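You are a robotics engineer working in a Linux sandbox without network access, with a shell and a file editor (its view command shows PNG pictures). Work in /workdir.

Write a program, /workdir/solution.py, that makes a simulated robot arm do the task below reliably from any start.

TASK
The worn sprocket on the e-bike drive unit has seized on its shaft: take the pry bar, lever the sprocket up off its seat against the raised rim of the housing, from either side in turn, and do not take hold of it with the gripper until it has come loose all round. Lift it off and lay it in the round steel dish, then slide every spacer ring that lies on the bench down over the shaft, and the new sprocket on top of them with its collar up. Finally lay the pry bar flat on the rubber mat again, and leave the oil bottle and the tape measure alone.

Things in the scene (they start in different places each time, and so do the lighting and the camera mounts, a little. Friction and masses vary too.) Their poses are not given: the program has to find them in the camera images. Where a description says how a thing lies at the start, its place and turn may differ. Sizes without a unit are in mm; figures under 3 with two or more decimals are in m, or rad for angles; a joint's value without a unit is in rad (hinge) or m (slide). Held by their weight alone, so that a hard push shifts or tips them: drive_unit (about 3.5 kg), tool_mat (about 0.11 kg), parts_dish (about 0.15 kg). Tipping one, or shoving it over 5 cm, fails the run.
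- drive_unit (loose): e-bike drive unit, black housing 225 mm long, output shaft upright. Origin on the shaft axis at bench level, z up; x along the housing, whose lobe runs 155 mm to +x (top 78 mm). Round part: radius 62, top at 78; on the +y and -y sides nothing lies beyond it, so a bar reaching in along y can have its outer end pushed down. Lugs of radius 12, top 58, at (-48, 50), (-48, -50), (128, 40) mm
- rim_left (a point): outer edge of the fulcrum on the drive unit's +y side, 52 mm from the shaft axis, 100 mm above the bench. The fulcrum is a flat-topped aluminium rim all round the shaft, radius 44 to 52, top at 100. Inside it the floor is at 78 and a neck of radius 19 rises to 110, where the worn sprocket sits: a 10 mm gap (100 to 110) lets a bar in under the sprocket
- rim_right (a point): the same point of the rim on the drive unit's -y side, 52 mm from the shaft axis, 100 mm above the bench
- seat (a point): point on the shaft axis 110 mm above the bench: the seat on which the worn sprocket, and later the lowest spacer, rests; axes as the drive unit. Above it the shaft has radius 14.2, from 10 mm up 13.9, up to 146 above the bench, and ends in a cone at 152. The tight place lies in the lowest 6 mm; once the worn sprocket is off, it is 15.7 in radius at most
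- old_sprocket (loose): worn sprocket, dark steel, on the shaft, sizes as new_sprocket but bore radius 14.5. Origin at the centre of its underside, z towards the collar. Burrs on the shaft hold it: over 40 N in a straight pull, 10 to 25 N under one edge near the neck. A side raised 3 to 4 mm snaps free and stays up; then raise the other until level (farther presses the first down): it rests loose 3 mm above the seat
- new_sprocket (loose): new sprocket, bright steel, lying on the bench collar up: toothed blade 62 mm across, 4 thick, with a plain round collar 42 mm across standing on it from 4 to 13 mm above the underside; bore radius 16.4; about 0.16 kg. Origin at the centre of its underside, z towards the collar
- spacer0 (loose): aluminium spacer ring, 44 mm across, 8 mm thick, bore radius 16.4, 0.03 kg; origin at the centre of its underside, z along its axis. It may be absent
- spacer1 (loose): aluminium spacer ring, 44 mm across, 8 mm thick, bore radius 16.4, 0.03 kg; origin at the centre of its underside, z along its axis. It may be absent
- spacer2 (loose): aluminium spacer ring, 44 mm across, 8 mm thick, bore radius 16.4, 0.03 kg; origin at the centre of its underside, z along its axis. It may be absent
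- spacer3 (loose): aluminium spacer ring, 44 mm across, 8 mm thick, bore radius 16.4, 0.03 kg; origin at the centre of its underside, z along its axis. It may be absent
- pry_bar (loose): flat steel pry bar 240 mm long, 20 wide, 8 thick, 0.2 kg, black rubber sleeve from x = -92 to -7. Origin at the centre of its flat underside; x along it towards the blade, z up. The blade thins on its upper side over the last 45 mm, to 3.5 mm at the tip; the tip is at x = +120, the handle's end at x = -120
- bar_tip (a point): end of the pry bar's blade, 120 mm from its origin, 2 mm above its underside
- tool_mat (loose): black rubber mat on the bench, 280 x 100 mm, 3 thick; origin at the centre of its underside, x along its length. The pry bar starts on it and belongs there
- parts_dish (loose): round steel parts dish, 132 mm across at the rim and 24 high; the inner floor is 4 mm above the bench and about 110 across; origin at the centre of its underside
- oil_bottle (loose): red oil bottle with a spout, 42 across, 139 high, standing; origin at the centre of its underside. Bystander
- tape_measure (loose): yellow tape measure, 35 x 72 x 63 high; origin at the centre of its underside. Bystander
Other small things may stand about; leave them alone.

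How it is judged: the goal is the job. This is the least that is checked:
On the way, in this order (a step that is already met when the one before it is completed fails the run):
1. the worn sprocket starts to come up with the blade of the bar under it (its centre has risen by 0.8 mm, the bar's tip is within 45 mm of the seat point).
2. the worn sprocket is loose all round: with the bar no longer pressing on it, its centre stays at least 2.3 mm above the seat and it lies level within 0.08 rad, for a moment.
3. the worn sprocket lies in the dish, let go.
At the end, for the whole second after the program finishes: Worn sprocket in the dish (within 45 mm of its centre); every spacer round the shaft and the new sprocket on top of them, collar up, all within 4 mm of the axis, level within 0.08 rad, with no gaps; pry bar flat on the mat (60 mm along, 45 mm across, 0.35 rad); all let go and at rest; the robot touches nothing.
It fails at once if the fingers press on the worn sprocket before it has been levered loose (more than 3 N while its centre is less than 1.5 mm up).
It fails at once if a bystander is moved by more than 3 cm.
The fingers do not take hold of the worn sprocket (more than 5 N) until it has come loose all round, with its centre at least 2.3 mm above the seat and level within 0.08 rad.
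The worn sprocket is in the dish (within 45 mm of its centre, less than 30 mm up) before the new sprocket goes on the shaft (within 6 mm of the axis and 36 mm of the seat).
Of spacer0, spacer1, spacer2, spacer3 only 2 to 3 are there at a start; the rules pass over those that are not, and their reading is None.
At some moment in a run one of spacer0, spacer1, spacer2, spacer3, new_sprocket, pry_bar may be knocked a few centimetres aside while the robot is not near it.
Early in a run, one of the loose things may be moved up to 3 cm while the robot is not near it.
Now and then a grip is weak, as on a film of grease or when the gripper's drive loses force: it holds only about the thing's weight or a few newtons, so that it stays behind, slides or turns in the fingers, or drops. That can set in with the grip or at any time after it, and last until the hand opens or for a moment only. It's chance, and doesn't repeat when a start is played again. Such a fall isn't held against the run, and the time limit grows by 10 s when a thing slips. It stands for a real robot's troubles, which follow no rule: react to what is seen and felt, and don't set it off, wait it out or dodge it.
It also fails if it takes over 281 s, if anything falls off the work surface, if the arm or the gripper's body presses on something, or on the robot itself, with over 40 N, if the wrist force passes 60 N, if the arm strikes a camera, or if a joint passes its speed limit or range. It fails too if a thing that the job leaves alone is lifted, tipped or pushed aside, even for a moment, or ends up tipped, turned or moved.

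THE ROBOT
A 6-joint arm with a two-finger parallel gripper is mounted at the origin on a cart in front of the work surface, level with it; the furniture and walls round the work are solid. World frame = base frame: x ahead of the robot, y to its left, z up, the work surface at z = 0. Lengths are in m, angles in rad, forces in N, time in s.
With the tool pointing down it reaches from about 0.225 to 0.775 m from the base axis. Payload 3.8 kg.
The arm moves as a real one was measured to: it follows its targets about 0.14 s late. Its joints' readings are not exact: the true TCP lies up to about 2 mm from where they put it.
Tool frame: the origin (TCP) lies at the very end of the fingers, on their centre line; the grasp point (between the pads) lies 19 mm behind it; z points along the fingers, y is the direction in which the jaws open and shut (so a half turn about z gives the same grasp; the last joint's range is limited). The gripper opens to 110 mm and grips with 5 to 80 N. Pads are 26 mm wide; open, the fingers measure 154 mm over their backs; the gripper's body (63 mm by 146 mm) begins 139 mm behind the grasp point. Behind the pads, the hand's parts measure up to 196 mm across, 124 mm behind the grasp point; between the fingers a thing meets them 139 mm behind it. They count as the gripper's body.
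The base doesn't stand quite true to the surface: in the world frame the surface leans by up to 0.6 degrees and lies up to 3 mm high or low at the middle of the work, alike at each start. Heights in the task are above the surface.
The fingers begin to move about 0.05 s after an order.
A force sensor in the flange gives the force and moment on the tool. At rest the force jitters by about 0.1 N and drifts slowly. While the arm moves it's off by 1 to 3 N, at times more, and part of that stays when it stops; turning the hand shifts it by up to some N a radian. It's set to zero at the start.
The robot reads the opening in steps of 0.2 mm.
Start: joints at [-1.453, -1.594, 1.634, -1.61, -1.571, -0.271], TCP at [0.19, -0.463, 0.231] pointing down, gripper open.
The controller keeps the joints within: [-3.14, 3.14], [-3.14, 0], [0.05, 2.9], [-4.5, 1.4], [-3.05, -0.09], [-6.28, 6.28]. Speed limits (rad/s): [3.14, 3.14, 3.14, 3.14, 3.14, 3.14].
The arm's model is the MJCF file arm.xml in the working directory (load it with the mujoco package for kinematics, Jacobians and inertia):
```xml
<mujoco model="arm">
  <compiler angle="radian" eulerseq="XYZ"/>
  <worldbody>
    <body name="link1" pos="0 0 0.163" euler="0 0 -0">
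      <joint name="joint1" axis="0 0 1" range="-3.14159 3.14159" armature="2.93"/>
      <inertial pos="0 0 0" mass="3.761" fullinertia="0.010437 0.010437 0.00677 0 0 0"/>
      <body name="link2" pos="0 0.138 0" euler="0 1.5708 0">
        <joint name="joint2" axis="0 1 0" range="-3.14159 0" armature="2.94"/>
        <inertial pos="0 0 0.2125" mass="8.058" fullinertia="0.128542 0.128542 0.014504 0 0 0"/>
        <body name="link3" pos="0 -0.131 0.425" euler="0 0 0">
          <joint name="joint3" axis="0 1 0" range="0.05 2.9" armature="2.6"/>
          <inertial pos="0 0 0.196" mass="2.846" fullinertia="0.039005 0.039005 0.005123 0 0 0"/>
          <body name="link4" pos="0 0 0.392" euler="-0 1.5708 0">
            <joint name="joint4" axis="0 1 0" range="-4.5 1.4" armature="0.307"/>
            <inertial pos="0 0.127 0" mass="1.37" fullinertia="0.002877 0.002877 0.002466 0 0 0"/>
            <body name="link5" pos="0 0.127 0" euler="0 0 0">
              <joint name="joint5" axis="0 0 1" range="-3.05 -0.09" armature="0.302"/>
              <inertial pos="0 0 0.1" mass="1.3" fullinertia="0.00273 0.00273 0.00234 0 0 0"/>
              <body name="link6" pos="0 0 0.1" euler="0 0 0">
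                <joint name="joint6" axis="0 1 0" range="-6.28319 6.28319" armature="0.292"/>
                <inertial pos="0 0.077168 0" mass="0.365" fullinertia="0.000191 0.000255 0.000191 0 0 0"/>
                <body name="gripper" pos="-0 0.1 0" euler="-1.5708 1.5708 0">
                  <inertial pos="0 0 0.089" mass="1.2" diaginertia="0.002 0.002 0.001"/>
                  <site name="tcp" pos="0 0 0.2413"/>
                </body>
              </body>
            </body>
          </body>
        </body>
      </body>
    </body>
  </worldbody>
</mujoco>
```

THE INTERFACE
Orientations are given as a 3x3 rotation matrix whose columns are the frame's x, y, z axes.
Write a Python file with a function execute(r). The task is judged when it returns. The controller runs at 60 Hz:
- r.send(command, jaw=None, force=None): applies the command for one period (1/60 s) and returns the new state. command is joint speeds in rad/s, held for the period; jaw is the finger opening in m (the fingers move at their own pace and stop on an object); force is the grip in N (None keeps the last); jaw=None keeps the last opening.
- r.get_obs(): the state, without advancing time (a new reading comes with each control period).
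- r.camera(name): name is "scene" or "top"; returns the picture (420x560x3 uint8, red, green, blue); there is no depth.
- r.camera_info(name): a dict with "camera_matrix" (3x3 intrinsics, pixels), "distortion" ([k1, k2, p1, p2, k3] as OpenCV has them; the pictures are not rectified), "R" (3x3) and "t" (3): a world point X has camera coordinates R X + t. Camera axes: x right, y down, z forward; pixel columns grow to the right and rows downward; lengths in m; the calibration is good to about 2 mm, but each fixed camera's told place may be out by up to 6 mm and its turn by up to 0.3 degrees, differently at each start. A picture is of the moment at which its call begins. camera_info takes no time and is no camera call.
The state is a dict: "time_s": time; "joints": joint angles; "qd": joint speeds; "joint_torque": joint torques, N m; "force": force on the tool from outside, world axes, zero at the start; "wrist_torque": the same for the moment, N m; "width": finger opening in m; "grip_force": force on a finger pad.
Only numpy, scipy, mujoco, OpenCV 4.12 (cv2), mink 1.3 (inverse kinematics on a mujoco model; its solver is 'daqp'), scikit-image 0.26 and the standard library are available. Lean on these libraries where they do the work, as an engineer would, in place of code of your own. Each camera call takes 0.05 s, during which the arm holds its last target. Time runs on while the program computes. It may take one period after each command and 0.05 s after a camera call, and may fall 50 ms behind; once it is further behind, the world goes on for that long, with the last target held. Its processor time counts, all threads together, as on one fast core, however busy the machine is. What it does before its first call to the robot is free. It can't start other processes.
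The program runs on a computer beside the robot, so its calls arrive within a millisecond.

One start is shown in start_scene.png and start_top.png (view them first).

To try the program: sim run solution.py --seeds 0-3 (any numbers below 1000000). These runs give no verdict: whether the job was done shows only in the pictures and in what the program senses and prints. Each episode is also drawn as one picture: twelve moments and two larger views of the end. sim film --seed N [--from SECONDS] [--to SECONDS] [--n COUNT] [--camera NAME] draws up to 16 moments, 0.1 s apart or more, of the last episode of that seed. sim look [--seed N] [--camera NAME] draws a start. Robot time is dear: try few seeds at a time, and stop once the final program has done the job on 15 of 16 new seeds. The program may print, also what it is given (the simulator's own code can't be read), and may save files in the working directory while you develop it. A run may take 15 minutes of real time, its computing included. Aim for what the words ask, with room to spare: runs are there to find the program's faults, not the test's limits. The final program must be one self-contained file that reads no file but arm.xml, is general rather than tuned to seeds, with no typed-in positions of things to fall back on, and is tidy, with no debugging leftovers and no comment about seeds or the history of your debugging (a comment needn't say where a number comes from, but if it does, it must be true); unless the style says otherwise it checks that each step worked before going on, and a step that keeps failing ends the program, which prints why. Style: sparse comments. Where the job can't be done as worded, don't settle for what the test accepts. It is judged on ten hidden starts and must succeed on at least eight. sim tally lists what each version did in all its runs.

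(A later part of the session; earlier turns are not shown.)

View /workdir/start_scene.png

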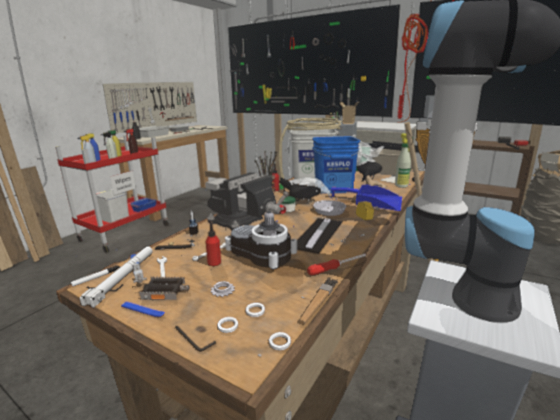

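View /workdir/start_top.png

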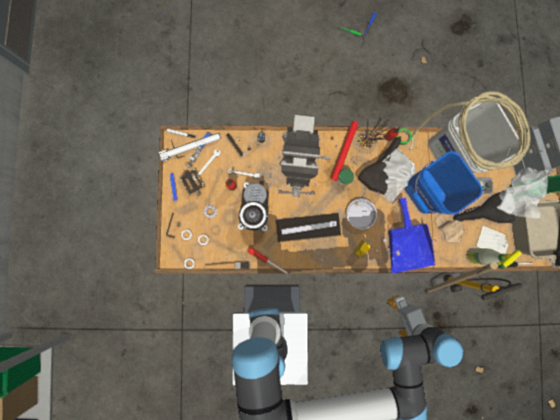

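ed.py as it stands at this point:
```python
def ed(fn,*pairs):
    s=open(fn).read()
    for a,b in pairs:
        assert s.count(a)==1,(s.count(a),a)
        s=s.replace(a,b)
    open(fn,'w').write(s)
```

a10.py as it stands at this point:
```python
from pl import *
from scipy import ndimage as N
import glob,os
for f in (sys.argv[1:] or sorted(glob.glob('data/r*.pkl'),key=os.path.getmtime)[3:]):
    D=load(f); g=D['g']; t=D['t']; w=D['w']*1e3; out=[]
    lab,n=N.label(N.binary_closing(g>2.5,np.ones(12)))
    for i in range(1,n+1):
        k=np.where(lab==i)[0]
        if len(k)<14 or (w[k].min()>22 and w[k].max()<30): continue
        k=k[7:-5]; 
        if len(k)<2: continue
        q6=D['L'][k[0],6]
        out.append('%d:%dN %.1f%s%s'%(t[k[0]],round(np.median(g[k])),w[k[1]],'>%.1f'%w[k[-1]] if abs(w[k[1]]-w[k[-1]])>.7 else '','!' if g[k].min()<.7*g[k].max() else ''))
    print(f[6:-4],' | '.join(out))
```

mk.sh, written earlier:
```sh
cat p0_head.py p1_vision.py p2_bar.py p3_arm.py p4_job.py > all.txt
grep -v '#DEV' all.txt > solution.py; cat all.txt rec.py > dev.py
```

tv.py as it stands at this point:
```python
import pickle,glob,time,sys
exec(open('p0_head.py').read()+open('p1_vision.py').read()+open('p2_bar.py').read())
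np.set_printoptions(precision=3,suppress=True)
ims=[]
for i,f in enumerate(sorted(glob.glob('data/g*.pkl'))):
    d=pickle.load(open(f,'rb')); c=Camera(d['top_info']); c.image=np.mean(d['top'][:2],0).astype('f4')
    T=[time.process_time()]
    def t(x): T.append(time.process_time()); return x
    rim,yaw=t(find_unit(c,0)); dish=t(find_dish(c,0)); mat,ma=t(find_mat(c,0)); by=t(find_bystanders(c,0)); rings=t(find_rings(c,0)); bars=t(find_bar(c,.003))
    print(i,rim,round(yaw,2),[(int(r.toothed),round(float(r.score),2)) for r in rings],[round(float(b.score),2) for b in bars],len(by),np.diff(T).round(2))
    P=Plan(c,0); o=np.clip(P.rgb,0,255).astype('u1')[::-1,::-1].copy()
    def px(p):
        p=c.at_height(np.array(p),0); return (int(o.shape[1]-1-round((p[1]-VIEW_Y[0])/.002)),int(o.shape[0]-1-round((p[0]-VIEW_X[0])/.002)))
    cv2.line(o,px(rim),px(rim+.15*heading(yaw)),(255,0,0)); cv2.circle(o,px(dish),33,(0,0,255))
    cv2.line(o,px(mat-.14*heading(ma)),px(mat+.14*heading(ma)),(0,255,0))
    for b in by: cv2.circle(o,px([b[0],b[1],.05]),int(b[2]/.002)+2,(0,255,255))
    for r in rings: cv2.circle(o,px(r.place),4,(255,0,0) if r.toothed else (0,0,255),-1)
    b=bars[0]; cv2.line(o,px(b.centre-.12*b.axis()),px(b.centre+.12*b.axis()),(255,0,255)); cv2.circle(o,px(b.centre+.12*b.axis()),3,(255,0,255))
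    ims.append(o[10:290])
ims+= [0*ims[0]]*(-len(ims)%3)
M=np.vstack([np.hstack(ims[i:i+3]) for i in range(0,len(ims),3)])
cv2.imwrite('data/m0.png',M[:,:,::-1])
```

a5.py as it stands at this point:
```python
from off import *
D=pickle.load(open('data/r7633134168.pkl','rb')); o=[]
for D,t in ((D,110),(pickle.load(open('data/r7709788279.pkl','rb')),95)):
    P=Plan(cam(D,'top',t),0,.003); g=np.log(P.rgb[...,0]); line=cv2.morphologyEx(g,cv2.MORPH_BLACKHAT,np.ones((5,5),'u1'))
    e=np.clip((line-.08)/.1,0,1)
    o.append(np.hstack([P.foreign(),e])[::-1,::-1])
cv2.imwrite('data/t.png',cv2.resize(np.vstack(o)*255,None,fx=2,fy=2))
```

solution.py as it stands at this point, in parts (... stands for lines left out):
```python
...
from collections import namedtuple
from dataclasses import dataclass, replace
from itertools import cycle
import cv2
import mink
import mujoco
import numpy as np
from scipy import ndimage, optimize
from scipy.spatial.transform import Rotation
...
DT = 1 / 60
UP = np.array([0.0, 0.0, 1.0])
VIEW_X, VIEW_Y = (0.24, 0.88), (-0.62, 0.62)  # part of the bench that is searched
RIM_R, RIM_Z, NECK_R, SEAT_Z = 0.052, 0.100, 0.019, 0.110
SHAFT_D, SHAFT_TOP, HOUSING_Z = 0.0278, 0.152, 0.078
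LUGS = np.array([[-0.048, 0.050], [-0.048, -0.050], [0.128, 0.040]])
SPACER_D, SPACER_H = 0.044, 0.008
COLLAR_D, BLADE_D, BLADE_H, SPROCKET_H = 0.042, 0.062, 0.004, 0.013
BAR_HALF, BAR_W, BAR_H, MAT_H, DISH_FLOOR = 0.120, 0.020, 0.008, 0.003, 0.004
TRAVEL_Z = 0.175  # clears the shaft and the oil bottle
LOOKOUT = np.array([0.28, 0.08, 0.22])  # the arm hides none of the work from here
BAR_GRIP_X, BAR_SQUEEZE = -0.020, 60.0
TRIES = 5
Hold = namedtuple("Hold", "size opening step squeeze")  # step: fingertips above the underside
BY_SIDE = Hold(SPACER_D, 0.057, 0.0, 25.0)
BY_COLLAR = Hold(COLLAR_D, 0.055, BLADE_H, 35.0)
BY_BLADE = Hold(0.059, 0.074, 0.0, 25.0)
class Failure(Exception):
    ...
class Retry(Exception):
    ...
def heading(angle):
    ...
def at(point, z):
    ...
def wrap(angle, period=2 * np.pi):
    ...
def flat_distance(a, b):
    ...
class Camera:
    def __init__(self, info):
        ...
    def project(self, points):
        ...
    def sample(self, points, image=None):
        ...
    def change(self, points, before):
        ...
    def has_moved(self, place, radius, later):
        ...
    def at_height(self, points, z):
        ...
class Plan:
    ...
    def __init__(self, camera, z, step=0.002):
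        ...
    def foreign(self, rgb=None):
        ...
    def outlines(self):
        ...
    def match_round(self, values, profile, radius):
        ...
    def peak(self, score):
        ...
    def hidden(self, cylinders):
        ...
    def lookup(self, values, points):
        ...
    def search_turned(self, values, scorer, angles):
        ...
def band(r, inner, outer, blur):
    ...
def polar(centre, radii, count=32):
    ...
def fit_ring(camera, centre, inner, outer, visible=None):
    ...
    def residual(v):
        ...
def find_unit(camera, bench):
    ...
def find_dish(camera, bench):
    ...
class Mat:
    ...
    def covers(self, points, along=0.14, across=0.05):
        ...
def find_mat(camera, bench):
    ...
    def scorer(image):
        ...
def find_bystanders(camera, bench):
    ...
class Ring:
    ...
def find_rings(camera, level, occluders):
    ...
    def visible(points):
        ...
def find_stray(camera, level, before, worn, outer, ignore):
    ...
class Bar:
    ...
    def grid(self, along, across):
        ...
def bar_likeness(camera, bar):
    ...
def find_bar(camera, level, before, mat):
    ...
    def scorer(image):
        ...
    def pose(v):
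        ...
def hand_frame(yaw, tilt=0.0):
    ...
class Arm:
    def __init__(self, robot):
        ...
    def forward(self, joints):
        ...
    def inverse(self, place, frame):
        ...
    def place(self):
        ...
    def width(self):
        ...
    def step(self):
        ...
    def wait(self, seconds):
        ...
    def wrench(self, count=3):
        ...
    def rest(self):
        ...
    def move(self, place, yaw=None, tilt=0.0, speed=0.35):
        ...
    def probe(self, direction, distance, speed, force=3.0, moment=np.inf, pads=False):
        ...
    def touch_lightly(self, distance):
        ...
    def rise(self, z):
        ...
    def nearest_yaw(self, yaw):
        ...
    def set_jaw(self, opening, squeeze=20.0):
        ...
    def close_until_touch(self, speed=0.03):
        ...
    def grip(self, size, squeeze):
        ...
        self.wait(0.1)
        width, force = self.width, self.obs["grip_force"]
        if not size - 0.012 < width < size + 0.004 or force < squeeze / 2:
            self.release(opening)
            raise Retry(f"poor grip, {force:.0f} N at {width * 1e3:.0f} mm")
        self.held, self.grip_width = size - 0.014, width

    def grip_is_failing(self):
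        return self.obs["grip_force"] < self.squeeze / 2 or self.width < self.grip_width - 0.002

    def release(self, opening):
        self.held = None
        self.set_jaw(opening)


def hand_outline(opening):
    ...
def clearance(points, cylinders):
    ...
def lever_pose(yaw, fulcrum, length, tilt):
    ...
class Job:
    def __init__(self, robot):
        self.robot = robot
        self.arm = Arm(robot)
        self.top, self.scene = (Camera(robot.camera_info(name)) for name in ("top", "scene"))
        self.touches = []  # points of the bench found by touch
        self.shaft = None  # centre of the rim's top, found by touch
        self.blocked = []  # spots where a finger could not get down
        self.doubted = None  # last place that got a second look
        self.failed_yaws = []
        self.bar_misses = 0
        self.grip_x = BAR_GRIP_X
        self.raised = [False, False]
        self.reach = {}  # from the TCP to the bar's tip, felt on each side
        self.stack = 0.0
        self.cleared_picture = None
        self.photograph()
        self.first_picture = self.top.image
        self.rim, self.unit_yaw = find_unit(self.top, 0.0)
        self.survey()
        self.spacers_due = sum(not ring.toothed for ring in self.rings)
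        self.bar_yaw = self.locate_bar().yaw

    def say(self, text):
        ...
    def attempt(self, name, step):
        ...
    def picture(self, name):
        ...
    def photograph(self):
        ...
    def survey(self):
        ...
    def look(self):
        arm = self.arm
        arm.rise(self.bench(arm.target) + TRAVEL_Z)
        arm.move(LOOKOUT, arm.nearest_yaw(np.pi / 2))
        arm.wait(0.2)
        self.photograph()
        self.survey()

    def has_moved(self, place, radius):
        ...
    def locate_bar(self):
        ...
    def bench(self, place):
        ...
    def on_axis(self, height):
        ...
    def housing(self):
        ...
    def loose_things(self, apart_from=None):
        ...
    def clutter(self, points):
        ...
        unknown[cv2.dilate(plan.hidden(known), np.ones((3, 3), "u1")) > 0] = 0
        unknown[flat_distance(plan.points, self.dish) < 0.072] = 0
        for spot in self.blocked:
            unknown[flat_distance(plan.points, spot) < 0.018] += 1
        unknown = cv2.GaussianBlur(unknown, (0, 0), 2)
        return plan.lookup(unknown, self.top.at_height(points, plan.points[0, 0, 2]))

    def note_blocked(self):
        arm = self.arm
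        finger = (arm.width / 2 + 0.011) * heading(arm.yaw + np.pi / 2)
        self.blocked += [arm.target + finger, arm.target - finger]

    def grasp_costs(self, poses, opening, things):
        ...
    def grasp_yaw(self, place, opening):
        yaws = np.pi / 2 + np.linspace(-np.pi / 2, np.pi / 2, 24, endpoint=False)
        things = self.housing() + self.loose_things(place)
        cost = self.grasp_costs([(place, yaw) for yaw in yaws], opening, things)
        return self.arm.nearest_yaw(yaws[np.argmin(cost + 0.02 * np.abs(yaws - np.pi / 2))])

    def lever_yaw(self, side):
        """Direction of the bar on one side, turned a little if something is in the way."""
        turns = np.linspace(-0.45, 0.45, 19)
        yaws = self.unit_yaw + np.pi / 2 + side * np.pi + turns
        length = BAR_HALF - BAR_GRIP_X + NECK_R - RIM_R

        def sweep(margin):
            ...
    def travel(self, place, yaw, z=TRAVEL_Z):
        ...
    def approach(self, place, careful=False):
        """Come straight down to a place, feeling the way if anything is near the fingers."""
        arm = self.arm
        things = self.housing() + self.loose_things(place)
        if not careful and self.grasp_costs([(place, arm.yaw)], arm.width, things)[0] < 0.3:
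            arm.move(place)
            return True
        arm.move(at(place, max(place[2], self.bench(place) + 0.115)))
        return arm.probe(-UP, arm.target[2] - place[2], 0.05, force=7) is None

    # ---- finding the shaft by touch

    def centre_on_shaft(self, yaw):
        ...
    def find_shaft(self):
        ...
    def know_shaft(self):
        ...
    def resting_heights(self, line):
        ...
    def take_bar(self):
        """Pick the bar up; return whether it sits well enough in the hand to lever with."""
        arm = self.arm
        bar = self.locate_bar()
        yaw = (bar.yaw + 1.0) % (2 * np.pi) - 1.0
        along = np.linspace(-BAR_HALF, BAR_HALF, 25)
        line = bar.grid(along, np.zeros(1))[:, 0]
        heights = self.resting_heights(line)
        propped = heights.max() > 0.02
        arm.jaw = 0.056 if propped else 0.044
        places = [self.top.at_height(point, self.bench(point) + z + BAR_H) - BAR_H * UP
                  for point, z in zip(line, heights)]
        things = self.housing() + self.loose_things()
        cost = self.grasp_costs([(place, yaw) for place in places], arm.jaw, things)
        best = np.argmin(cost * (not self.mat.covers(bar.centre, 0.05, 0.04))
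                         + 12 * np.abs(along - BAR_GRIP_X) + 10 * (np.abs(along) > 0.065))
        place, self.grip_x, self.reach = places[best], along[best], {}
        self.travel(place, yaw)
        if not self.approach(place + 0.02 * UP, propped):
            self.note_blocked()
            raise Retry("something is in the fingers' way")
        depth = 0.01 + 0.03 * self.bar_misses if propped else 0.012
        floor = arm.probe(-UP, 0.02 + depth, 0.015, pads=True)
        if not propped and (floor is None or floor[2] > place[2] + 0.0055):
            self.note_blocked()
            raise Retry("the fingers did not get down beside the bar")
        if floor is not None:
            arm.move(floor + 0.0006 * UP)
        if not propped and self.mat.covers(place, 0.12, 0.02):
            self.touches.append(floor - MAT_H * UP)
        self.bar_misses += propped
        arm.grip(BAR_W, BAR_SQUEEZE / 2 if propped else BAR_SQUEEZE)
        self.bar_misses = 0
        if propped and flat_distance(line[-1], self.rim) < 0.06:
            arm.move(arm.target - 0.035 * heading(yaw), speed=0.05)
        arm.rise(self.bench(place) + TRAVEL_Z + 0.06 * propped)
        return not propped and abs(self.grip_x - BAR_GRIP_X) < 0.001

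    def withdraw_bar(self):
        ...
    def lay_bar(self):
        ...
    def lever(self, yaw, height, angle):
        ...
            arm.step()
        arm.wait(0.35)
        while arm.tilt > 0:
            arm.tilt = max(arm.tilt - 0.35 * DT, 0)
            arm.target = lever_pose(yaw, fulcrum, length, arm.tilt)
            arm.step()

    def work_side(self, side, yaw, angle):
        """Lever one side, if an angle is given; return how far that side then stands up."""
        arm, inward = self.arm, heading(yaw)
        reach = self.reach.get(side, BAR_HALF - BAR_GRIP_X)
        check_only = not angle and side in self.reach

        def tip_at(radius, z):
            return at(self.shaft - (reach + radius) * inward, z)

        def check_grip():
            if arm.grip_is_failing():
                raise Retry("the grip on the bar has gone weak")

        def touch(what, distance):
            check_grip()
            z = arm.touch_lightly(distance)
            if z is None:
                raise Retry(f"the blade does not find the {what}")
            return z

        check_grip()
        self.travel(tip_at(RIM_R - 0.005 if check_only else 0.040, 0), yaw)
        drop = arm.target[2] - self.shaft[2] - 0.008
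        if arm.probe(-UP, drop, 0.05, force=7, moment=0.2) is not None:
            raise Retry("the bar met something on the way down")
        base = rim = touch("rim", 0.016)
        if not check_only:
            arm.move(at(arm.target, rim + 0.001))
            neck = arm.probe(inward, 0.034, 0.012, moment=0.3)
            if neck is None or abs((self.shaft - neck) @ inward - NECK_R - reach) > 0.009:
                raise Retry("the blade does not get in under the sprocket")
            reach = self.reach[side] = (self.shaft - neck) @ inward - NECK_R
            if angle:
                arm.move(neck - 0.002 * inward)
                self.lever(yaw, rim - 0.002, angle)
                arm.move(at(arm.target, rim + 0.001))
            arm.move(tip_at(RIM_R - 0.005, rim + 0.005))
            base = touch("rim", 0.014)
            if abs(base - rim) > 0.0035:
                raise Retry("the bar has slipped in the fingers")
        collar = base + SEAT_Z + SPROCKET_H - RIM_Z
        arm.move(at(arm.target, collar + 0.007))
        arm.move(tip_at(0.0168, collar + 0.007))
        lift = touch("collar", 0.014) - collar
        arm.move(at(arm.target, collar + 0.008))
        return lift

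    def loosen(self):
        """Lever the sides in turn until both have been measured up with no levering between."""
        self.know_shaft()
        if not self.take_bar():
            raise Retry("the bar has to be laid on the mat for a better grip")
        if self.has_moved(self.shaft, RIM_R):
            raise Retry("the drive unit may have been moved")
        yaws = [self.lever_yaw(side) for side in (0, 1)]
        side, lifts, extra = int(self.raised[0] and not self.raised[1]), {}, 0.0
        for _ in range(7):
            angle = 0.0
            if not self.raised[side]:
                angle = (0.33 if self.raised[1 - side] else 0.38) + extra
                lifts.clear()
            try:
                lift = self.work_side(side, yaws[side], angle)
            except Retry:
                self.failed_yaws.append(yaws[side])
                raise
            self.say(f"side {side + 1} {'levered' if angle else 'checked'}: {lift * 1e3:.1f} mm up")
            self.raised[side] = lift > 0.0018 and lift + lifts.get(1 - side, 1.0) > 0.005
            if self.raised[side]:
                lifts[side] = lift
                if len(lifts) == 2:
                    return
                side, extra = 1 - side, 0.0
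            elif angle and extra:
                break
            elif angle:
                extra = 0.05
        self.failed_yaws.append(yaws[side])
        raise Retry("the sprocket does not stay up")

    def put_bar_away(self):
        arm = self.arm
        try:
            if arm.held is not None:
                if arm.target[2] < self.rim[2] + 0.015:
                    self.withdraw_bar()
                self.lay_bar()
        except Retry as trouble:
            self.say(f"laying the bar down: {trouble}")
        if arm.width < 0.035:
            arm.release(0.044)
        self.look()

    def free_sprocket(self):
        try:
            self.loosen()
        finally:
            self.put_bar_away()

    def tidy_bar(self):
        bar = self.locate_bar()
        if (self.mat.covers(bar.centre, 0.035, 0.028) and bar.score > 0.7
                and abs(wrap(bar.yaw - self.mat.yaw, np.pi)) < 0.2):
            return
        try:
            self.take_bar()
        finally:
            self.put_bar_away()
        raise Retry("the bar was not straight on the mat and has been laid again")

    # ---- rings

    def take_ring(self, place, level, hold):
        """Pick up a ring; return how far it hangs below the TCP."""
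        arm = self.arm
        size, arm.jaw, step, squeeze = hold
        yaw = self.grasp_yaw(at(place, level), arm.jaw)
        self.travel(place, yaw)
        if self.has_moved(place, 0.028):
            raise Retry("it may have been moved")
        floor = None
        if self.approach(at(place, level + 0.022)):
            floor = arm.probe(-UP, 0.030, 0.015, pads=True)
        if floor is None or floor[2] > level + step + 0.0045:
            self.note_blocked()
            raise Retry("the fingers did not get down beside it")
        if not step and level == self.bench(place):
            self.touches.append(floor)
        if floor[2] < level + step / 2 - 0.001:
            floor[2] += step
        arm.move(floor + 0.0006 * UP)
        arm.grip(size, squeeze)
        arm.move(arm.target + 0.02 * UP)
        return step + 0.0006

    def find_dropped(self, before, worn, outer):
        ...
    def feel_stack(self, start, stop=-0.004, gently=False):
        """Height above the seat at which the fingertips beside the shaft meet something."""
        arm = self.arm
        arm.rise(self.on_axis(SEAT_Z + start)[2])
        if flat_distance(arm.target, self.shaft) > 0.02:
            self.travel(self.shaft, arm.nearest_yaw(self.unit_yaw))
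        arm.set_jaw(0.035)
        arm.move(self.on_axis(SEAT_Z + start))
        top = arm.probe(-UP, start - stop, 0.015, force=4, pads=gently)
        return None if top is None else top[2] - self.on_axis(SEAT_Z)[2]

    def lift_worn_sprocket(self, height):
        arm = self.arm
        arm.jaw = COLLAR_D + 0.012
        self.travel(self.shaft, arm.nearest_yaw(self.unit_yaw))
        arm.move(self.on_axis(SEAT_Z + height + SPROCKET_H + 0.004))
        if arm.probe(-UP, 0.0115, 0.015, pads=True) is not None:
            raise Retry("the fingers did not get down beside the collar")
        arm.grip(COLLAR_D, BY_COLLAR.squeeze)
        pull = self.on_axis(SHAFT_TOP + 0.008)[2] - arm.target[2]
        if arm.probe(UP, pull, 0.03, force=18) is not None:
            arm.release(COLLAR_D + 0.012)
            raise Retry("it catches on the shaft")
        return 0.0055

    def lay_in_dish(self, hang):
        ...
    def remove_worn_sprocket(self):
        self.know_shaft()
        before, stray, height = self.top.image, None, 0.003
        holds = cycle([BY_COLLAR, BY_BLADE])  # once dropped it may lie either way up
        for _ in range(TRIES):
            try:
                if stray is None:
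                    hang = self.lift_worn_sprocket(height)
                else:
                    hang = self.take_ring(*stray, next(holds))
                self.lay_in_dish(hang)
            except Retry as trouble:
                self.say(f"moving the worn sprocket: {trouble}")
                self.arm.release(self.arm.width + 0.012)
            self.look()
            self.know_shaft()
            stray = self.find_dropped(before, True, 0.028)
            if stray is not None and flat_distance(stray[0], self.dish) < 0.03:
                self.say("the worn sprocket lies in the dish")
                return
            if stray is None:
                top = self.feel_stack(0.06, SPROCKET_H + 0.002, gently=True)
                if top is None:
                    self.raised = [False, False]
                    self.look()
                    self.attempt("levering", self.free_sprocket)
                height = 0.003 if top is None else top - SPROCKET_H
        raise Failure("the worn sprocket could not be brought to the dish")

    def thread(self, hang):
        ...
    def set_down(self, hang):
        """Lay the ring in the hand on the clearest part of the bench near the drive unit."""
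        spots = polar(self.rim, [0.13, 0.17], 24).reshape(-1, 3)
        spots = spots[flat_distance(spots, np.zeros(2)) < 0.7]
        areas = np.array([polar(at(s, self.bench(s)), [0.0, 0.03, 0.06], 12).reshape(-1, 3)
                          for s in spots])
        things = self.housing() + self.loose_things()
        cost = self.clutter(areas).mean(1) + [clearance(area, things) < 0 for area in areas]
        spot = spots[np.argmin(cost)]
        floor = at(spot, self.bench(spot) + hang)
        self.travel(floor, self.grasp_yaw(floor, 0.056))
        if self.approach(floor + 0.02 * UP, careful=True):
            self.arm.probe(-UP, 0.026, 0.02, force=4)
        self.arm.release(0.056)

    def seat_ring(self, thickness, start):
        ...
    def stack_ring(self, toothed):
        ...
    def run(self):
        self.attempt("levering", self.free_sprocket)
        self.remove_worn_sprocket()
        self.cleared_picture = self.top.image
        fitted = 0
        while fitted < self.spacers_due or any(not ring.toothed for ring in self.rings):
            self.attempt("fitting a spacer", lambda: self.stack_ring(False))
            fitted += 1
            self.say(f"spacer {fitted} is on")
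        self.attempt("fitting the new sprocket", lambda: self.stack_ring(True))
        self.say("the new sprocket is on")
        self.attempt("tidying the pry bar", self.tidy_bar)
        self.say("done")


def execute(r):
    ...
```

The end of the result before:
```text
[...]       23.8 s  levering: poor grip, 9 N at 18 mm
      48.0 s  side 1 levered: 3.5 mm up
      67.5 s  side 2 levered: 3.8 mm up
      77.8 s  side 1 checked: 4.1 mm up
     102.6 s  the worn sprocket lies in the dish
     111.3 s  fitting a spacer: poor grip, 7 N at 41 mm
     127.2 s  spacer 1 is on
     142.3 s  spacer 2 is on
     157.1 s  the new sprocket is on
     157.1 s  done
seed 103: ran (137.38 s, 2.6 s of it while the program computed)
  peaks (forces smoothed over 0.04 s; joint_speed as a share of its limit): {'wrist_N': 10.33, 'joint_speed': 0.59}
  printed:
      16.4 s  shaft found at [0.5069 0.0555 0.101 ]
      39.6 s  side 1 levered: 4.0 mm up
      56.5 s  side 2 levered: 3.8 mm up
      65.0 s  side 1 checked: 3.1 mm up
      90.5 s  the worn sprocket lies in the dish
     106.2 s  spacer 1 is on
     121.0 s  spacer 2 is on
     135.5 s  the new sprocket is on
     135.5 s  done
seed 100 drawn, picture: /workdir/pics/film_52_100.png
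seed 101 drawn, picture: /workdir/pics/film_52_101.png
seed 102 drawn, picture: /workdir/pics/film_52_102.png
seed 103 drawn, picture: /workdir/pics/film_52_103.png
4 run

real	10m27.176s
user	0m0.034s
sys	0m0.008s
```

```bash
cd /workdir; python - <<'E'
from ed import ed
def cut(fn,a,b,new):
    s=open(fn).read(); i=s.index(a); j=s.index(b,i) if b else len(s); open(fn,'w').write(s[:i]+new+s[j:])
cut('p4_job.py','    def work_side','    def put_bar_away','''    def lever_side(self, yaw, angle):
        """Feel the blade in along the rim up to the neck, lever, and draw it out again."""
        arm, inward = self.arm, heading(yaw)
        reach = BAR_HALF - BAR_GRIP_X
        outside = self.shaft - (reach + 0.040) * inward
        arm.check_grip()
        self.travel(outside, yaw)
        drop = arm.target[2] - self.shaft[2] - 0.009
        if arm.probe(-UP, drop, 0.05, force=7, moment=0.2) is not None:
            raise Retry("the bar met something on the way down")
        rim = arm.touch_lightly(0.017)
        if rim is None:
            raise Retry("the blade does not find the rim")
        arm.move(at(arm.target, rim + 0.0005))
        neck = arm.probe(inward, 0.034, 0.012, moment=0.4)
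        print('   rim %.1f reach err %s yaw %.2f'%((rim-self.shaft[2])*1e3,neck is None or round(((self.shaft - neck) @ inward - NECK_R - reach)*1e3,1),wrap(yaw-self.unit_yaw-np.pi/2,np.pi))) #DEV
        if neck is None or abs((self.shaft - neck) @ inward - NECK_R - reach) > 0.009:
            raise Retry("the blade does not get in under the sprocket")
        arm.move(neck - 0.002 * inward)
        arm.check_grip()
        self.lever(yaw, min(rim - 0.002, self.shaft[2]), angle)
        arm.move(at(arm.target, rim + 0.001))
        arm.move(at(neck - 0.022 * inward, rim + 0.002))

    def lever_low_sides(self):
        if not self.take_bar():
            raise Retry("the bar has to be laid on the mat for a better grip")
        if self.has_moved(self.shaft, RIM_R):
            raise Retry("the drive unit may have been moved")
        for side in (0, 1):
            if self.raised[side]:
                continue
            # The second side needs less, and too much would press the first one down.
            angle = (0.33 if self.raised[1 - side] else 0.38) + 0.03 * min(self.swings[side], 2)
            yaw = self.lever_yaw(side)
            try:
                self.lever_side(yaw, angle)
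            except Retry:
                self.failed_yaws.append(yaw)
                raise
            self.raised[side] = True
            self.swings[side] += 1

    def feel_lifts(self):
        """How far each side of the collar has risen, felt with one fingertip at a time.

        The finger creeps, and stops above where a sprocket still on its seat would be."""
        arm = self.arm
        arm.jaw = 0.050
        self.travel(self.shaft, arm.nearest_yaw(self.unit_yaw))
        collar, lifts = self.on_axis(SEAT_Z + SPROCKET_H), []
        arm.move(collar + 0.012 * UP)
        for way in (1, -1):
            arm.move(collar + 0.0075 * (UP + way * heading(self.unit_yaw + np.pi / 2)))
            top = arm.probe(-UP, 0.006, 0.0025, pads=True)
            lifts.append(0.0 if top is None else top[2] - collar[2])
            arm.target = at(arm.target, collar[2] + 0.0075)
            arm.wait(0.25)
            print('   pad peak',max(l[14] for l in REC.L[-60:])) #DEV
        return np.array(lifts)

''')
cut('p4_job.py','    def free_sprocket','    def tidy_bar','''    def free_sprocket(self):
        self.know_shaft()
        if not all(self.raised):
            try:
                self.lever_low_sides()
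            finally:
                self.put_bar_away()
            self.know_shaft()
        lifts = self.feel_lifts()
        self.say(f"the sides stand {lifts[0] * 1e3:.1f} and {lifts[1] * 1e3:.1f} mm up")
        if lifts.min() > 0.0018 and lifts.mean() > 0.0023 and np.ptp(lifts) < 0.0025:
            return lifts.mean()
        self.raised = [lift > 0.0018 and lift > lifts.min() for lift in lifts]
        self.look()
        raise Retry("the sprocket is not loose all round")

''')
ed('p4_job.py',("        self.reach = {}  # from the TCP to the bar's tip, felt on each side\n","        self.swings = [0, 0]\n"),
("place, self.grip_x, self.reach = places[best], along[best], {}","place, self.grip_x = places[best], along[best]"),
('''        self.know_shaft()
        before, stray, height = self.top.image, None, 0.003
''','''        height = self.attempt("levering", self.free_sprocket)
        before, stray = self.top.image, None
'''),
('''                    self.attempt("levering", self.free_sprocket)
                height = 0.003 if top is None else top - SPROCKET_H
''','''                    height = self.attempt("levering", self.free_sprocket)
                else:
                    height = top - SPROCKET_H
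'''),
('''        self.attempt("levering", self.free_sprocket)
        self.remove_worn''','''        self.remove_worn'''),
('''        self.travel(self.shaft, arm.nearest_yaw(self.unit_yaw))
        arm.move(self.on_axis(SEAT_Z + height + SPROCKET_H + 0.004))
''','''        arm.move(self.on_axis(SEAT_Z + height + SPROCKET_H + 0.004))
'''),
("        arm.jaw = COLLAR_D + 0.012\n","        arm.rise(self.on_axis(SEAT_Z + height + SPROCKET_H + 0.004)[2])\n        arm.set_jaw(BY_COLLAR.opening)\n"),
("arm.release(COLLAR_D + 0.012)","arm.release(BY_COLLAR.opening)"),
('''        arm = self.arm
        arm.rise(self.on_axis(SEAT_Z + height + SPROCKET_H + 0.004)[2])
''','''        arm = self.arm
        above = self.on_axis(SEAT_Z + height + SPROCKET_H + 0.004)
        arm.rise(above[2])
'''),("        arm.move(self.on_axis(SEAT_Z + height + SPROCKET_H + 0.004))\n","        arm.move(above)\n"),
('''    def lift_worn_sprocket(self, height):
''','''    def lift_worn_sprocket(self, height):
        """With the hand over the shaft, draw the sprocket off; return how far it hangs below."""
'''))
ed('p3_arm.py',('''    def grip_is_failing(self):
        return self.obs["grip_force"] < self.squeeze / 2 or self.width < self.grip_width - 0.002
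''','''    def check_grip(self):
        if self.obs["grip_force"] < self.squeeze / 2 or self.width < self.grip_width - 0.002:
            raise Retry("the grip has gone weak")
'''))
ed('p0_head.py',("TRIES = 5","TRIES = 6"))
E
sh mk.sh; awk 'length>100' solution.py; cat dev.py > devs.py; cat >> devs.py <<'E'
def _short(self):
    self.attempt("levering", self.free_sprocket)
Job.run=_short
E
time sim run devs.py --seeds 100-102,7 | tee out.txt;  python a10.py $(grep -o 'data/r.*pkl' out.txt)
```

```text
seed 100: ran (71.59 s, 1.44 s of it while the program computed)
  peaks (forces smoothed over 0.04 s; joint_speed as a share of its limit): {'wrist_N': 8.98, 'joint_speed': 0.59}
  printed:
      16.3 s  shaft found at [0.5818 0.1603 0.0998]
       rim 2.4 reach err -0.1 yaw 0.10
       rim 1.5 reach err 0.4 yaw 0.45
       pad peak 0.4272440775821451
       pad peak 0.4395037394715473
      70.3 s  the sides stand 2.9 and 2.7 mm up
    log data/r5492199258.pkl wall 273 cam 17
       dips []
seed 101: ran (68.36 s, 1.44 s of it while the program computed)
  peaks (forces smoothed over 0.04 s; joint_speed as a share of its limit): {'wrist_N': 8.59, 'joint_speed': 0.67}
  printed:
      14.4 s  shaft found at [0.5337 0.1761 0.0998]
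       rim 2.6 reach err -1.7 yaw 0.00
       rim 1.7 reach err -1.4 yaw -0.05
       pad peak 0.4358420753851533
       pad peak 0.45044426859931264
      67.1 s  the sides stand 3.0 and 2.8 mm up
    log data/r5456105437.pkl wall 238 cam 8
       dips []
seed 102: ran (67.26 s, 1.36 s of it while the program computed)
  peaks (forces smoothed over 0.04 s; joint_speed as a share of its limit): {'wrist_N': 10.56, 'joint_speed': 0.62}
  printed:
      13.6 s  shaft found at [0.4994 0.0914 0.1007]
       rim 2.4 reach err -0.9 yaw 0.00
       rim 1.6 reach err -2.7 yaw 0.05
       pad peak 0.426008698559599
       pad peak 0.4427116474835202
      66.0 s  the sides stand 3.0 and 2.7 mm up
    log data/r5463751857.pkl wall 244 cam 7
       dips []
seed 7: ran (95.45 s, 2.23 s of it while the program computed)
  peaks (forces smoothed over 0.04 s; joint_speed as a share of its limit): {'wrist_N': 9.71, 'joint_speed': 0.69}
  printed:
      14.4 s  shaft found at [0.474 0.211 0.1  ]
      31.6 s  levering: the grip has gone weak
      40.7 s  levering: poor grip, 13 N at 17 mm
       rim 2.5 reach err -1.9 yaw 0.30
       rim 1.9 reach err -1.2 yaw -0.15
       pad peak 0.3819137639343495
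       pad peak 0.3887355428787487
      94.2 s  the sides stand 2.7 and 2.5 mm up
    log data/r5560773123.pkl wall 342 cam 14
       dips [22]
seed 7 drawn, picture: /workdir/pics/film_56_7.png
seed 100 drawn, picture: /workdir/pics/film_56_100.png
seed 101 drawn, picture: /workdir/pics/film_56_101.png
seed 102 drawn, picture: /workdir/pics/film_56_102.png
4 run
5492199258 24:60N 16.6
5456105437 21:60N 16.8
5463751857 20:60N 16.8
5560773123 22:60N 16.8>9.8! | 37:13N 12.1>17.5! | 46:60N 12.1

real	6m7.373s
user	0m0.027s
sys	0m0.024s
```

```bash
cd /workdir; md5sum solution.py; sim run solution.py --seeds 104-111 | tee acc1.txt
```

```text
a2b52b8430507c6a0f530e67c11568db  solution.py
seed 104: ran (132.86 s, 3.11 s of it while the program computed)
  peaks (forces smoothed over 0.04 s; joint_speed as a share of its limit): {'wrist_N': 11.12, 'joint_speed': 0.68}
  printed:
      14.1 s  shaft found at [0.5774 0.2179 0.0995]
      68.7 s  the sides stand 2.8 and 2.6 mm up
      83.8 s  the worn sprocket lies in the dish
     100.1 s  spacer 1 is on
     116.2 s  spacer 2 is on
     130.9 s  the new sprocket is on
     130.9 s  done
seed 105: ran (160.32 s, 3.52 s of it while the program computed)
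  peaks (forces smoothed over 0.04 s; joint_speed as a share of its limit): {'wrist_N': 10.05, 'joint_speed': 0.79}
  printed:
      16.7 s  shaft found at [0.4664 0.1971 0.1   ]
      69.5 s  the sides stand 3.0 and 2.8 mm up
      72.4 s  moving the worn sprocket: poor grip, 5 N at 40 mm
      96.1 s  the worn sprocket lies in the dish
     112.4 s  spacer 1 is on
     128.1 s  spacer 2 is on
     144.7 s  spacer 3 is on
     158.5 s  the new sprocket is on
     158.5 s  done
seed 106: ran (130.54 s, 2.69 s of it while the program computed)
  peaks (forces smoothed over 0.04 s; joint_speed as a share of its limit): {'wrist_N': 11.5, 'joint_speed': 0.62}
  printed:
      13.6 s  shaft found at [0.5286 0.1039 0.1005]
      66.0 s  the sides stand 2.9 and 2.7 mm up
      80.8 s  the worn sprocket lies in the dish
      96.8 s  spacer 1 is on
     114.7 s  spacer 2 is on
     128.7 s  the new sprocket is on
     128.7 s  done
seed 107: ran (134.56 s, 3.74 s of it while the program computed)
  peaks (forces smoothed over 0.04 s; joint_speed as a share of its limit): {'wrist_N': 11.37, 'joint_speed': 0.61}
  printed:
      16.5 s  shaft found at [0.5892 0.0988 0.1003]
      70.2 s  the sides stand 2.8 and 2.7 mm up
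      85.0 s  the worn sprocket lies in the dish
     101.3 s  spacer 1 is on
     117.4 s  spacer 2 is on
     132.6 s  the new sprocket is on
     132.6 s  done
seed 108: ran (140.99 s, 4.11 s of it while the program computed)
  peaks (forces smoothed over 0.04 s; joint_speed as a share of its limit): {'wrist_N': 10.85, 'joint_speed': 0.73}
  printed:
      14.0 s  shaft found at [0.5784 0.1272 0.1   ]
      67.0 s  the sides stand 3.0 and 2.8 mm up
      82.2 s  the worn sprocket lies in the dish
      98.4 s  spacer 1 is on
     106.2 s  fitting a spacer: the fingers did not get down beside it
     124.4 s  spacer 2 is on
     138.9 s  the new sprocket is on
     138.9 s  done
seed 109: ran (145.46 s, 3.29 s of it while the program computed)
  peaks (forces smoothed over 0.04 s; joint_speed as a share of its limit): {'wrist_N': 10.72, 'joint_speed': 0.7}
  printed:
      16.3 s  shaft found at [0.5249 0.0549 0.1008]
      69.6 s  the sides stand 2.9 and 2.8 mm up
      83.8 s  the worn sprocket lies in the dish
      99.8 s  spacer 1 is on
     114.8 s  spacer 2 is on
     129.3 s  spacer 3 is on
     143.7 s  the new sprocket is on
     143.7 s  done
seed 110: ran (147.58 s, 3.57 s of it while the program computed)
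  peaks (forces smoothed over 0.04 s; joint_speed as a share of its limit): {'wrist_N': 9.54, 'joint_speed': 0.67}
  printed:
      13.9 s  shaft found at [0.5555 0.1928 0.0997]
      70.2 s  the sides stand 2.9 and 2.7 mm up
      85.0 s  the worn sprocket lies in the dish
     100.6 s  spacer 1 is on
     116.0 s  spacer 2 is on
     131.3 s  spacer 3 is on
     145.5 s  the new sprocket is on
     145.5 s  done
seed 111: ran (150.68 s, 4.05 s of it while the program computed)
  peaks (forces smoothed over 0.04 s; joint_speed as a share of its limit): {'wrist_N': 19.62, 'joint_speed': 0.69}
  printed:
      12.6 s  shaft found at [0.4979 0.0486 0.101 ]
      66.0 s  the sides stand 2.9 and 2.8 mm up
      80.1 s  the worn sprocket lies in the dish
      95.8 s  spacer 1 is on
     111.2 s  spacer 2 is on
     117.2 s  fitting a spacer: the fingers did not get down beside it
     123.2 s  fitting a spacer: the fingers did not get down beside it
     129.7 s  fitting a spacer: the fingers did not get down beside it
     135.8 s  fitting a spacer: the fingers did not get down beside it
     142.2 s  fitting a spacer: the fingers did not get down beside it
     148.9 s  fitting a spacer: the fingers did not get down beside it
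    Stopped: fitting a spacer did not work in 6 tries
seed 104 drawn, picture: /workdir/pics/film_64_104.png
seed 105 drawn, picture: /workdir/pics/film_64_105.png
seed 106 drawn, picture: /workdir/pics/film_64_106.png
seed 107 drawn, picture: /workdir/pics/film_64_107.png
seed 108 drawn, picture: /workdir/pics/film_64_108.png
seed 109 drawn, picture: /workdir/pics/film_64_109.png
seed 110 drawn, picture: /workdir/pics/film_64_110.png
seed 111 drawn, picture: /workdir/pics/film_64_111.png
8 run
```

```bash
cd /workdir; cat > ends.py <<'E'
import cv2,glob,sys,os,numpy as np
o=[]
for s in sys.argv[1:]:
    f=max(glob.glob(f'pics/film_*_{s}.png'),key=os.path.getmtime); i=cv2.imread(f)
    a=cv2.resize(i[830:985,160:440],None,fx=1.8,fy=1.8,interpolation=cv2.INTER_CUBIC); b=cv2.resize(i[870:1025,760:1010],None,fx=1.8,fy=1.8,interpolation=cv2.INTER_CUBIC)
    c=np.hstack([a,b]); cv2.putText(c,s,(5,25),0,.8,(255,255,255),2); o.append(c)
o+=[0*o[0]]*(len(o)%2)
cv2.imwrite('data/t.png',np.vstack([np.hstack(o[i:i+2]) for i in range(0,len(o),2)]))
E
python ends.py $(seq 104 111)
```

View /workdir/data/t.png

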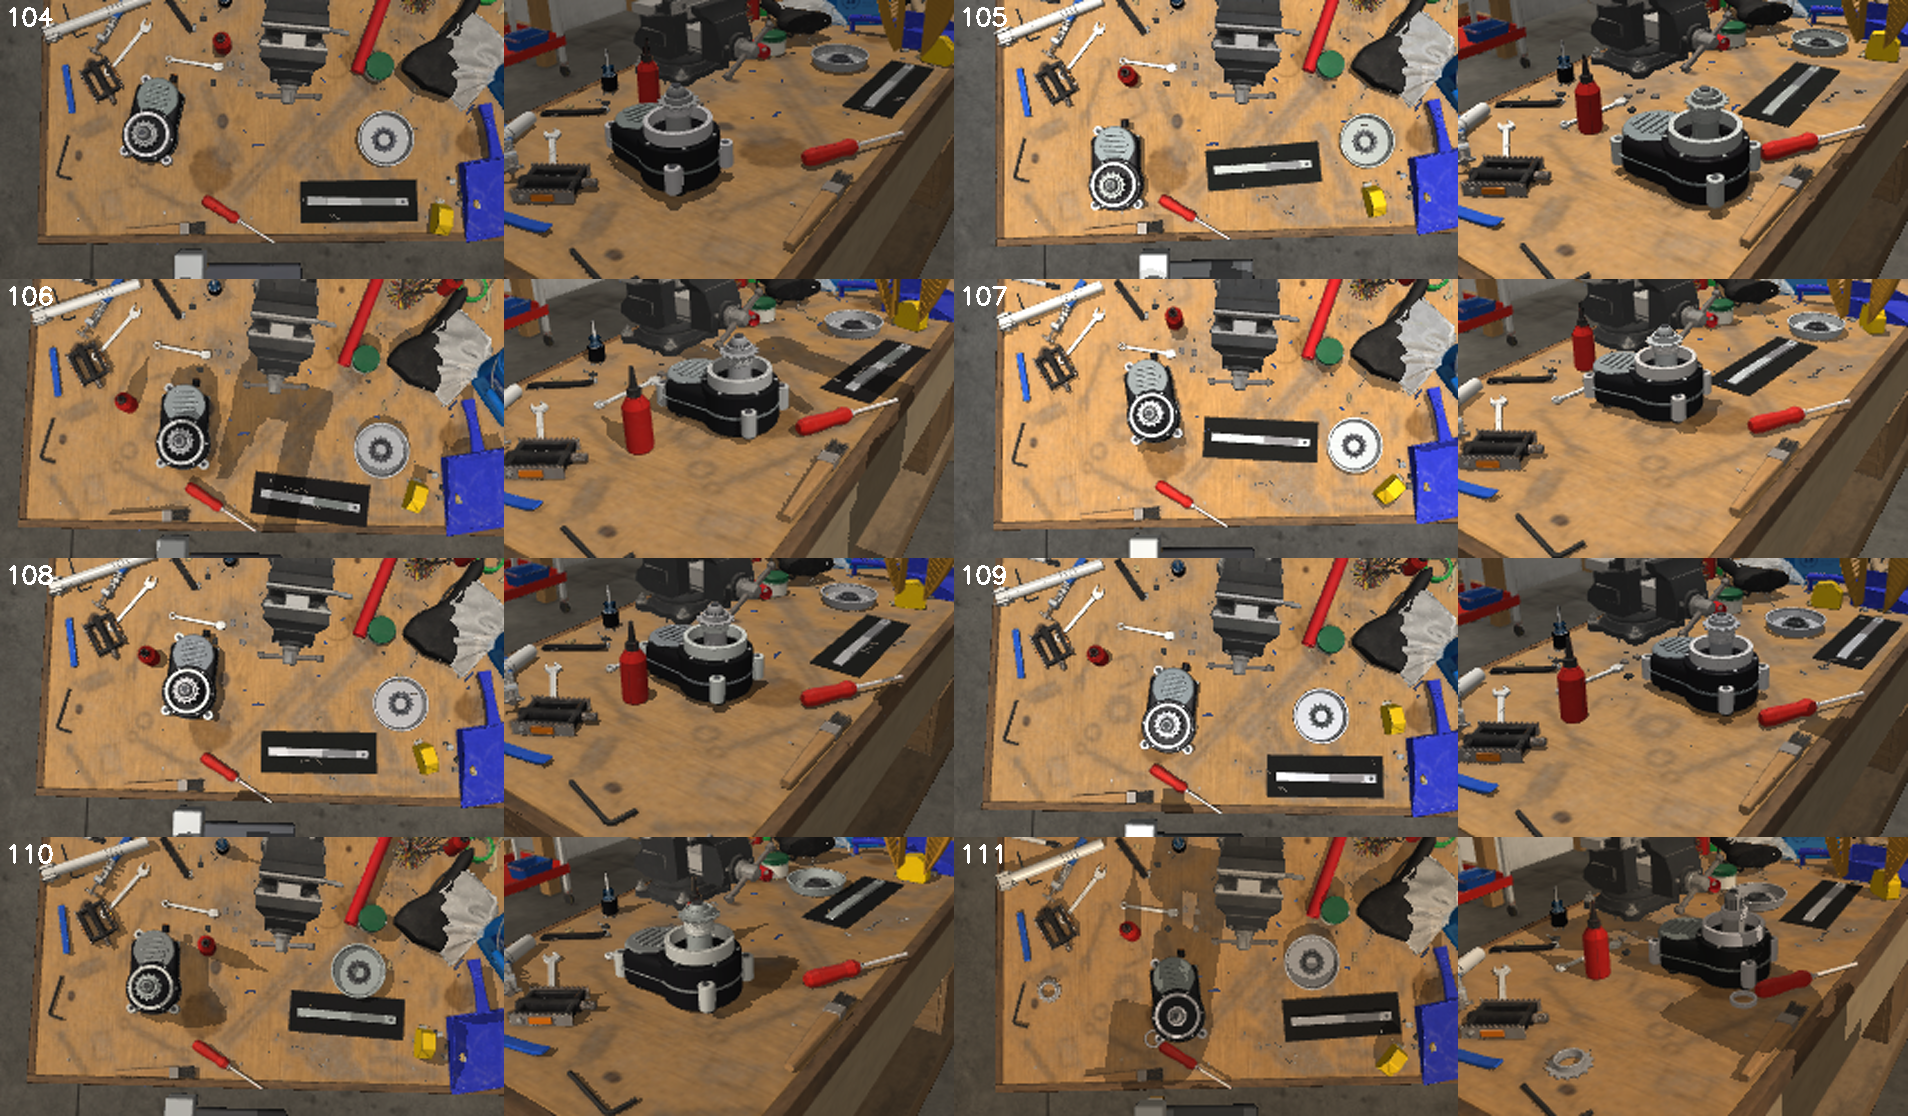

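```bash
cd /workdir; python - <<'E'
from ed import ed
def cut(fn,a,b,new):
    s=open(fn).read(); i=s.index(a); j=s.index(b,i) if b else len(s); open(fn,'w').write(s[:i]+new+s[j:])
cut('p4_job.py','        spots = polar(self.rim, [0.13','        floor = at(spot','''        spots = polar(self.rim, [0.13, 0.17], 24).reshape(-1, 3)
        spots = spots[flat_distance(spots, np.zeros(2)) < 0.7]
        spot = spots[np.argmin(self.crowding(spots, 0.06))]
''')
ed('p4_job.py',('''    def note_blocked(self):''','''    def crowding(self, spots, radius, apart_from=None):
        """How much is in the way on a disc round each spot of the bench."""
        areas = np.array([polar(at(spot, self.bench(spot)), [radius / 2, radius], 16).reshape(-1, 3)
                          for spot in spots])
        things = self.housing() + self.loose_things(apart_from)
        overlap = [max(-clearance(area, things), 0) for area in areas]
        return self.clutter(areas).mean(1) + 20 * np.array(overlap)

    def note_blocked(self):'''),
('''    def take_ring(self, place, level, hold):''','''    def slide_clear(self, place, top):
        """Press on a hemmed-in ring with the shut fingers and slide it into the open."""
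        arm = self.arm
        ways = polar(np.zeros(3), [1.0], 24)[0]
        cost = 0.5 * self.crowding(place + 0.05 * ways, 0.055, place)
        for distance in (0.012, 0.03):
            cost += self.crowding(place + distance * ways, 0.025, place)
        way = ways[np.argmin(cost)]
        start = at(place + 0.005 * way, top)
        arm.jaw = 0.002
        self.travel(start, self.grasp_yaw(start, arm.jaw))
        if (self.approach(start + 0.008 * UP, careful=True)
                and arm.probe(-UP, 0.014, 0.01, force=4) is not None):
            arm.move(arm.target - 0.0004 * UP)
            arm.probe(way, 0.05, 0.035, force=14)
        arm.move(arm.target + 0.01 * UP)

    def take_ring(self, place, level, hold):'''),
('''        self.travel(place, yaw)
        if self.has_moved(place, 0.028):
''','''        things = self.housing() + self.loose_things(place)
        hemmed_in = self.grasp_costs([(at(place, level), yaw)], arm.jaw, things)[0] > 2.0
        print('   cost',self.grasp_costs([(at(place, level), yaw)], arm.jaw, things)) #DEV
        if (hemmed_in and not self.just_slid or self.ring_misses >= 2) and hold is not BY_BLADE:
            self.just_slid, self.ring_misses = True, 0
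            self.slide_clear(place, level + (SPROCKET_H if step else SPACER_H))
            raise Retry("it was hemmed in and has been slid aside")
        self.just_slid = False
        self.travel(place, yaw)
        if self.has_moved(place, 0.028):
'''),
('''            self.note_blocked()
            raise Retry("the fingers did not get down beside it")
''','''            self.note_blocked()
            self.ring_misses += 1
            raise Retry("the fingers did not get down beside it")
        self.ring_misses = 0
'''),
("        self.bar_misses = 0\n        self.grip_x","        self.bar_misses = self.ring_misses = 0\n        self.just_slid = False\n        self.grip_x"))
E
sh mk.sh; awk 'length>100' solution.py; time sim run dev.py --seeds 111,108,15,7 | tee out.txt | grep -v -e '^       \(rim\|pad\|down\|stack\)'
```

```text
seed 111: ran (156.2 s, 4.75 s of it while the program computed)
  peaks (forces smoothed over 0.04 s; joint_speed as a share of its limit): {'wrist_N': 53.2, 'joint_speed': 0.69}
  printed:
      12.6 s  shaft found at [0.4979 0.0486 0.101 ]
      65.9 s  the sides stand 2.9 and 2.8 mm up
      80.0 s  the worn sprocket lies in the dish
       cost [0.0068]
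       floor -0.0 yaw 0.39
      95.8 s  spacer 1 is on
       cost [0.0583]
       floor -0.3 yaw 1.96
     111.1 s  spacer 2 is on
       cost [1.8272]
     117.2 s  fitting a spacer: the fingers did not get down beside it
       cost [3.823]
     123.5 s  fitting a spacer: it was hemmed in and has been slid aside
       cost [3.8328]
     129.8 s  fitting a spacer: the fingers did not get down beside it
       cost [5.7803]
     138.8 s  fitting a spacer: it was hemmed in and has been slid aside
       cost [4.479]
     145.6 s  fitting a spacer: the fingers did not get down beside it
       cost [6.4989]
     154.6 s  fitting a spacer: it was hemmed in and has been slid aside
    Stopped: fitting a spacer did not work in 6 tries
    log data/r7344471341.pkl wall 537 cam 31
       dips []
seed 108: ran (139.81 s, 3.46 s of it while the program computed)
  peaks (forces smoothed over 0.04 s; joint_speed as a share of its limit): {'wrist_N': 11.2, 'joint_speed': 0.73}
  printed:
      13.8 s  shaft found at [0.5784 0.1272 0.1   ]
      66.6 s  the sides stand 3.0 and 2.8 mm up
      81.6 s  the worn sprocket lies in the dish
       cost [0.002]
       floor 0.2 yaw 1.57
      97.7 s  spacer 1 is on
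       cost [0.1784]
     105.4 s  fitting a spacer: the fingers did not get down beside it
       cost [0.2293]
       floor -0.0 yaw 1.44
     123.5 s  spacer 2 is on
       cost [0.0129]
       floor 4.2 yaw 2.09
     137.9 s  the new sprocket is on
     137.9 s  done
    log data/r7262317964.pkl wall 455 cam 23
       dips []
seed 15: ran (185.47 s, 4.59 s of it while the program computed)
  peaks (forces smoothed over 0.04 s; joint_speed as a share of its limit): {'wrist_N': 10.37, 'joint_speed': 0.7}
  printed:
      14.7 s  shaft found at [0.516  0.2341 0.0997]
      68.9 s  the sides stand 2.9 and 2.6 mm up
      83.6 s  the worn sprocket lies in the dish
       cost [0.0001]
       floor -0.8 yaw 2.49
      93.3 s  fitting a spacer: poor grip, 6 N at 42 mm
       cost [0.0001]
       floor -0.8 yaw 2.49
     109.6 s  spacer 1 is on
       cost [0.0015]
       floor -0.3 yaw 1.57
     125.2 s  spacer 2 is on
       cost [0.0001]
       floor 0.2 yaw 1.57
     140.0 s  spacer 3 is on
       cost [0.0501]
     147.2 s  fitting the new sprocket: the fingers did not get down beside it
       cost [0.9563]
     156.5 s  fitting the new sprocket: the fingers did not get down beside it
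       cost [1.8055]
     167.3 s  fitting the new sprocket: it was hemmed in and has been slid aside
       cost [1.8301]
       floor 3.2 yaw 2.88
     183.7 s  the new sprocket is on
     183.7 s  done
    log data/r7509953417.pkl wall 703 cam 84
       dips [130]
seed 7: ran (157.75 s, 3.83 s of it while the program computed)
  peaks (forces smoothed over 0.04 s; joint_speed as a share of its limit): {'wrist_N': 10.05, 'joint_speed': 0.69}
  printed:
      14.4 s  shaft found at [0.474 0.211 0.1  ]
      68.3 s  the sides stand 2.9 and 2.6 mm up
      83.1 s  the worn sprocket lies in the dish
       cost [0.0611]
       floor 0.2 yaw 0.39
      99.0 s  spacer 1 is on
       cost [0.0864]
       floor 0.2 yaw 1.96
     108.2 s  fitting a spacer: poor grip, 2 N at 43 mm
       cost [0.0536]
       floor 0.2 yaw 1.83
     123.9 s  spacer 2 is on
       cost [1.4266]
       floor -0.8 yaw 1.31
     141.5 s  spacer 3 is on
       cost [0.0006]
       floor 3.2 yaw 1.57
     155.8 s  the new sprocket is on
     155.8 s  done
    log data/r7338453235.pkl wall 531 cam 37
       dips []
seed 7 drawn, picture: /workdir/pics/film_68_7.png
seed 15 drawn, picture: /workdir/pics/film_68_15.png
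seed 108 drawn, picture: /workdir/pics/film_68_108.png
seed 111 drawn, picture: /workdir/pics/film_68_111.png
4 run

real	12m10.636s
user	0m0.063s
sys	0m0.012s
```

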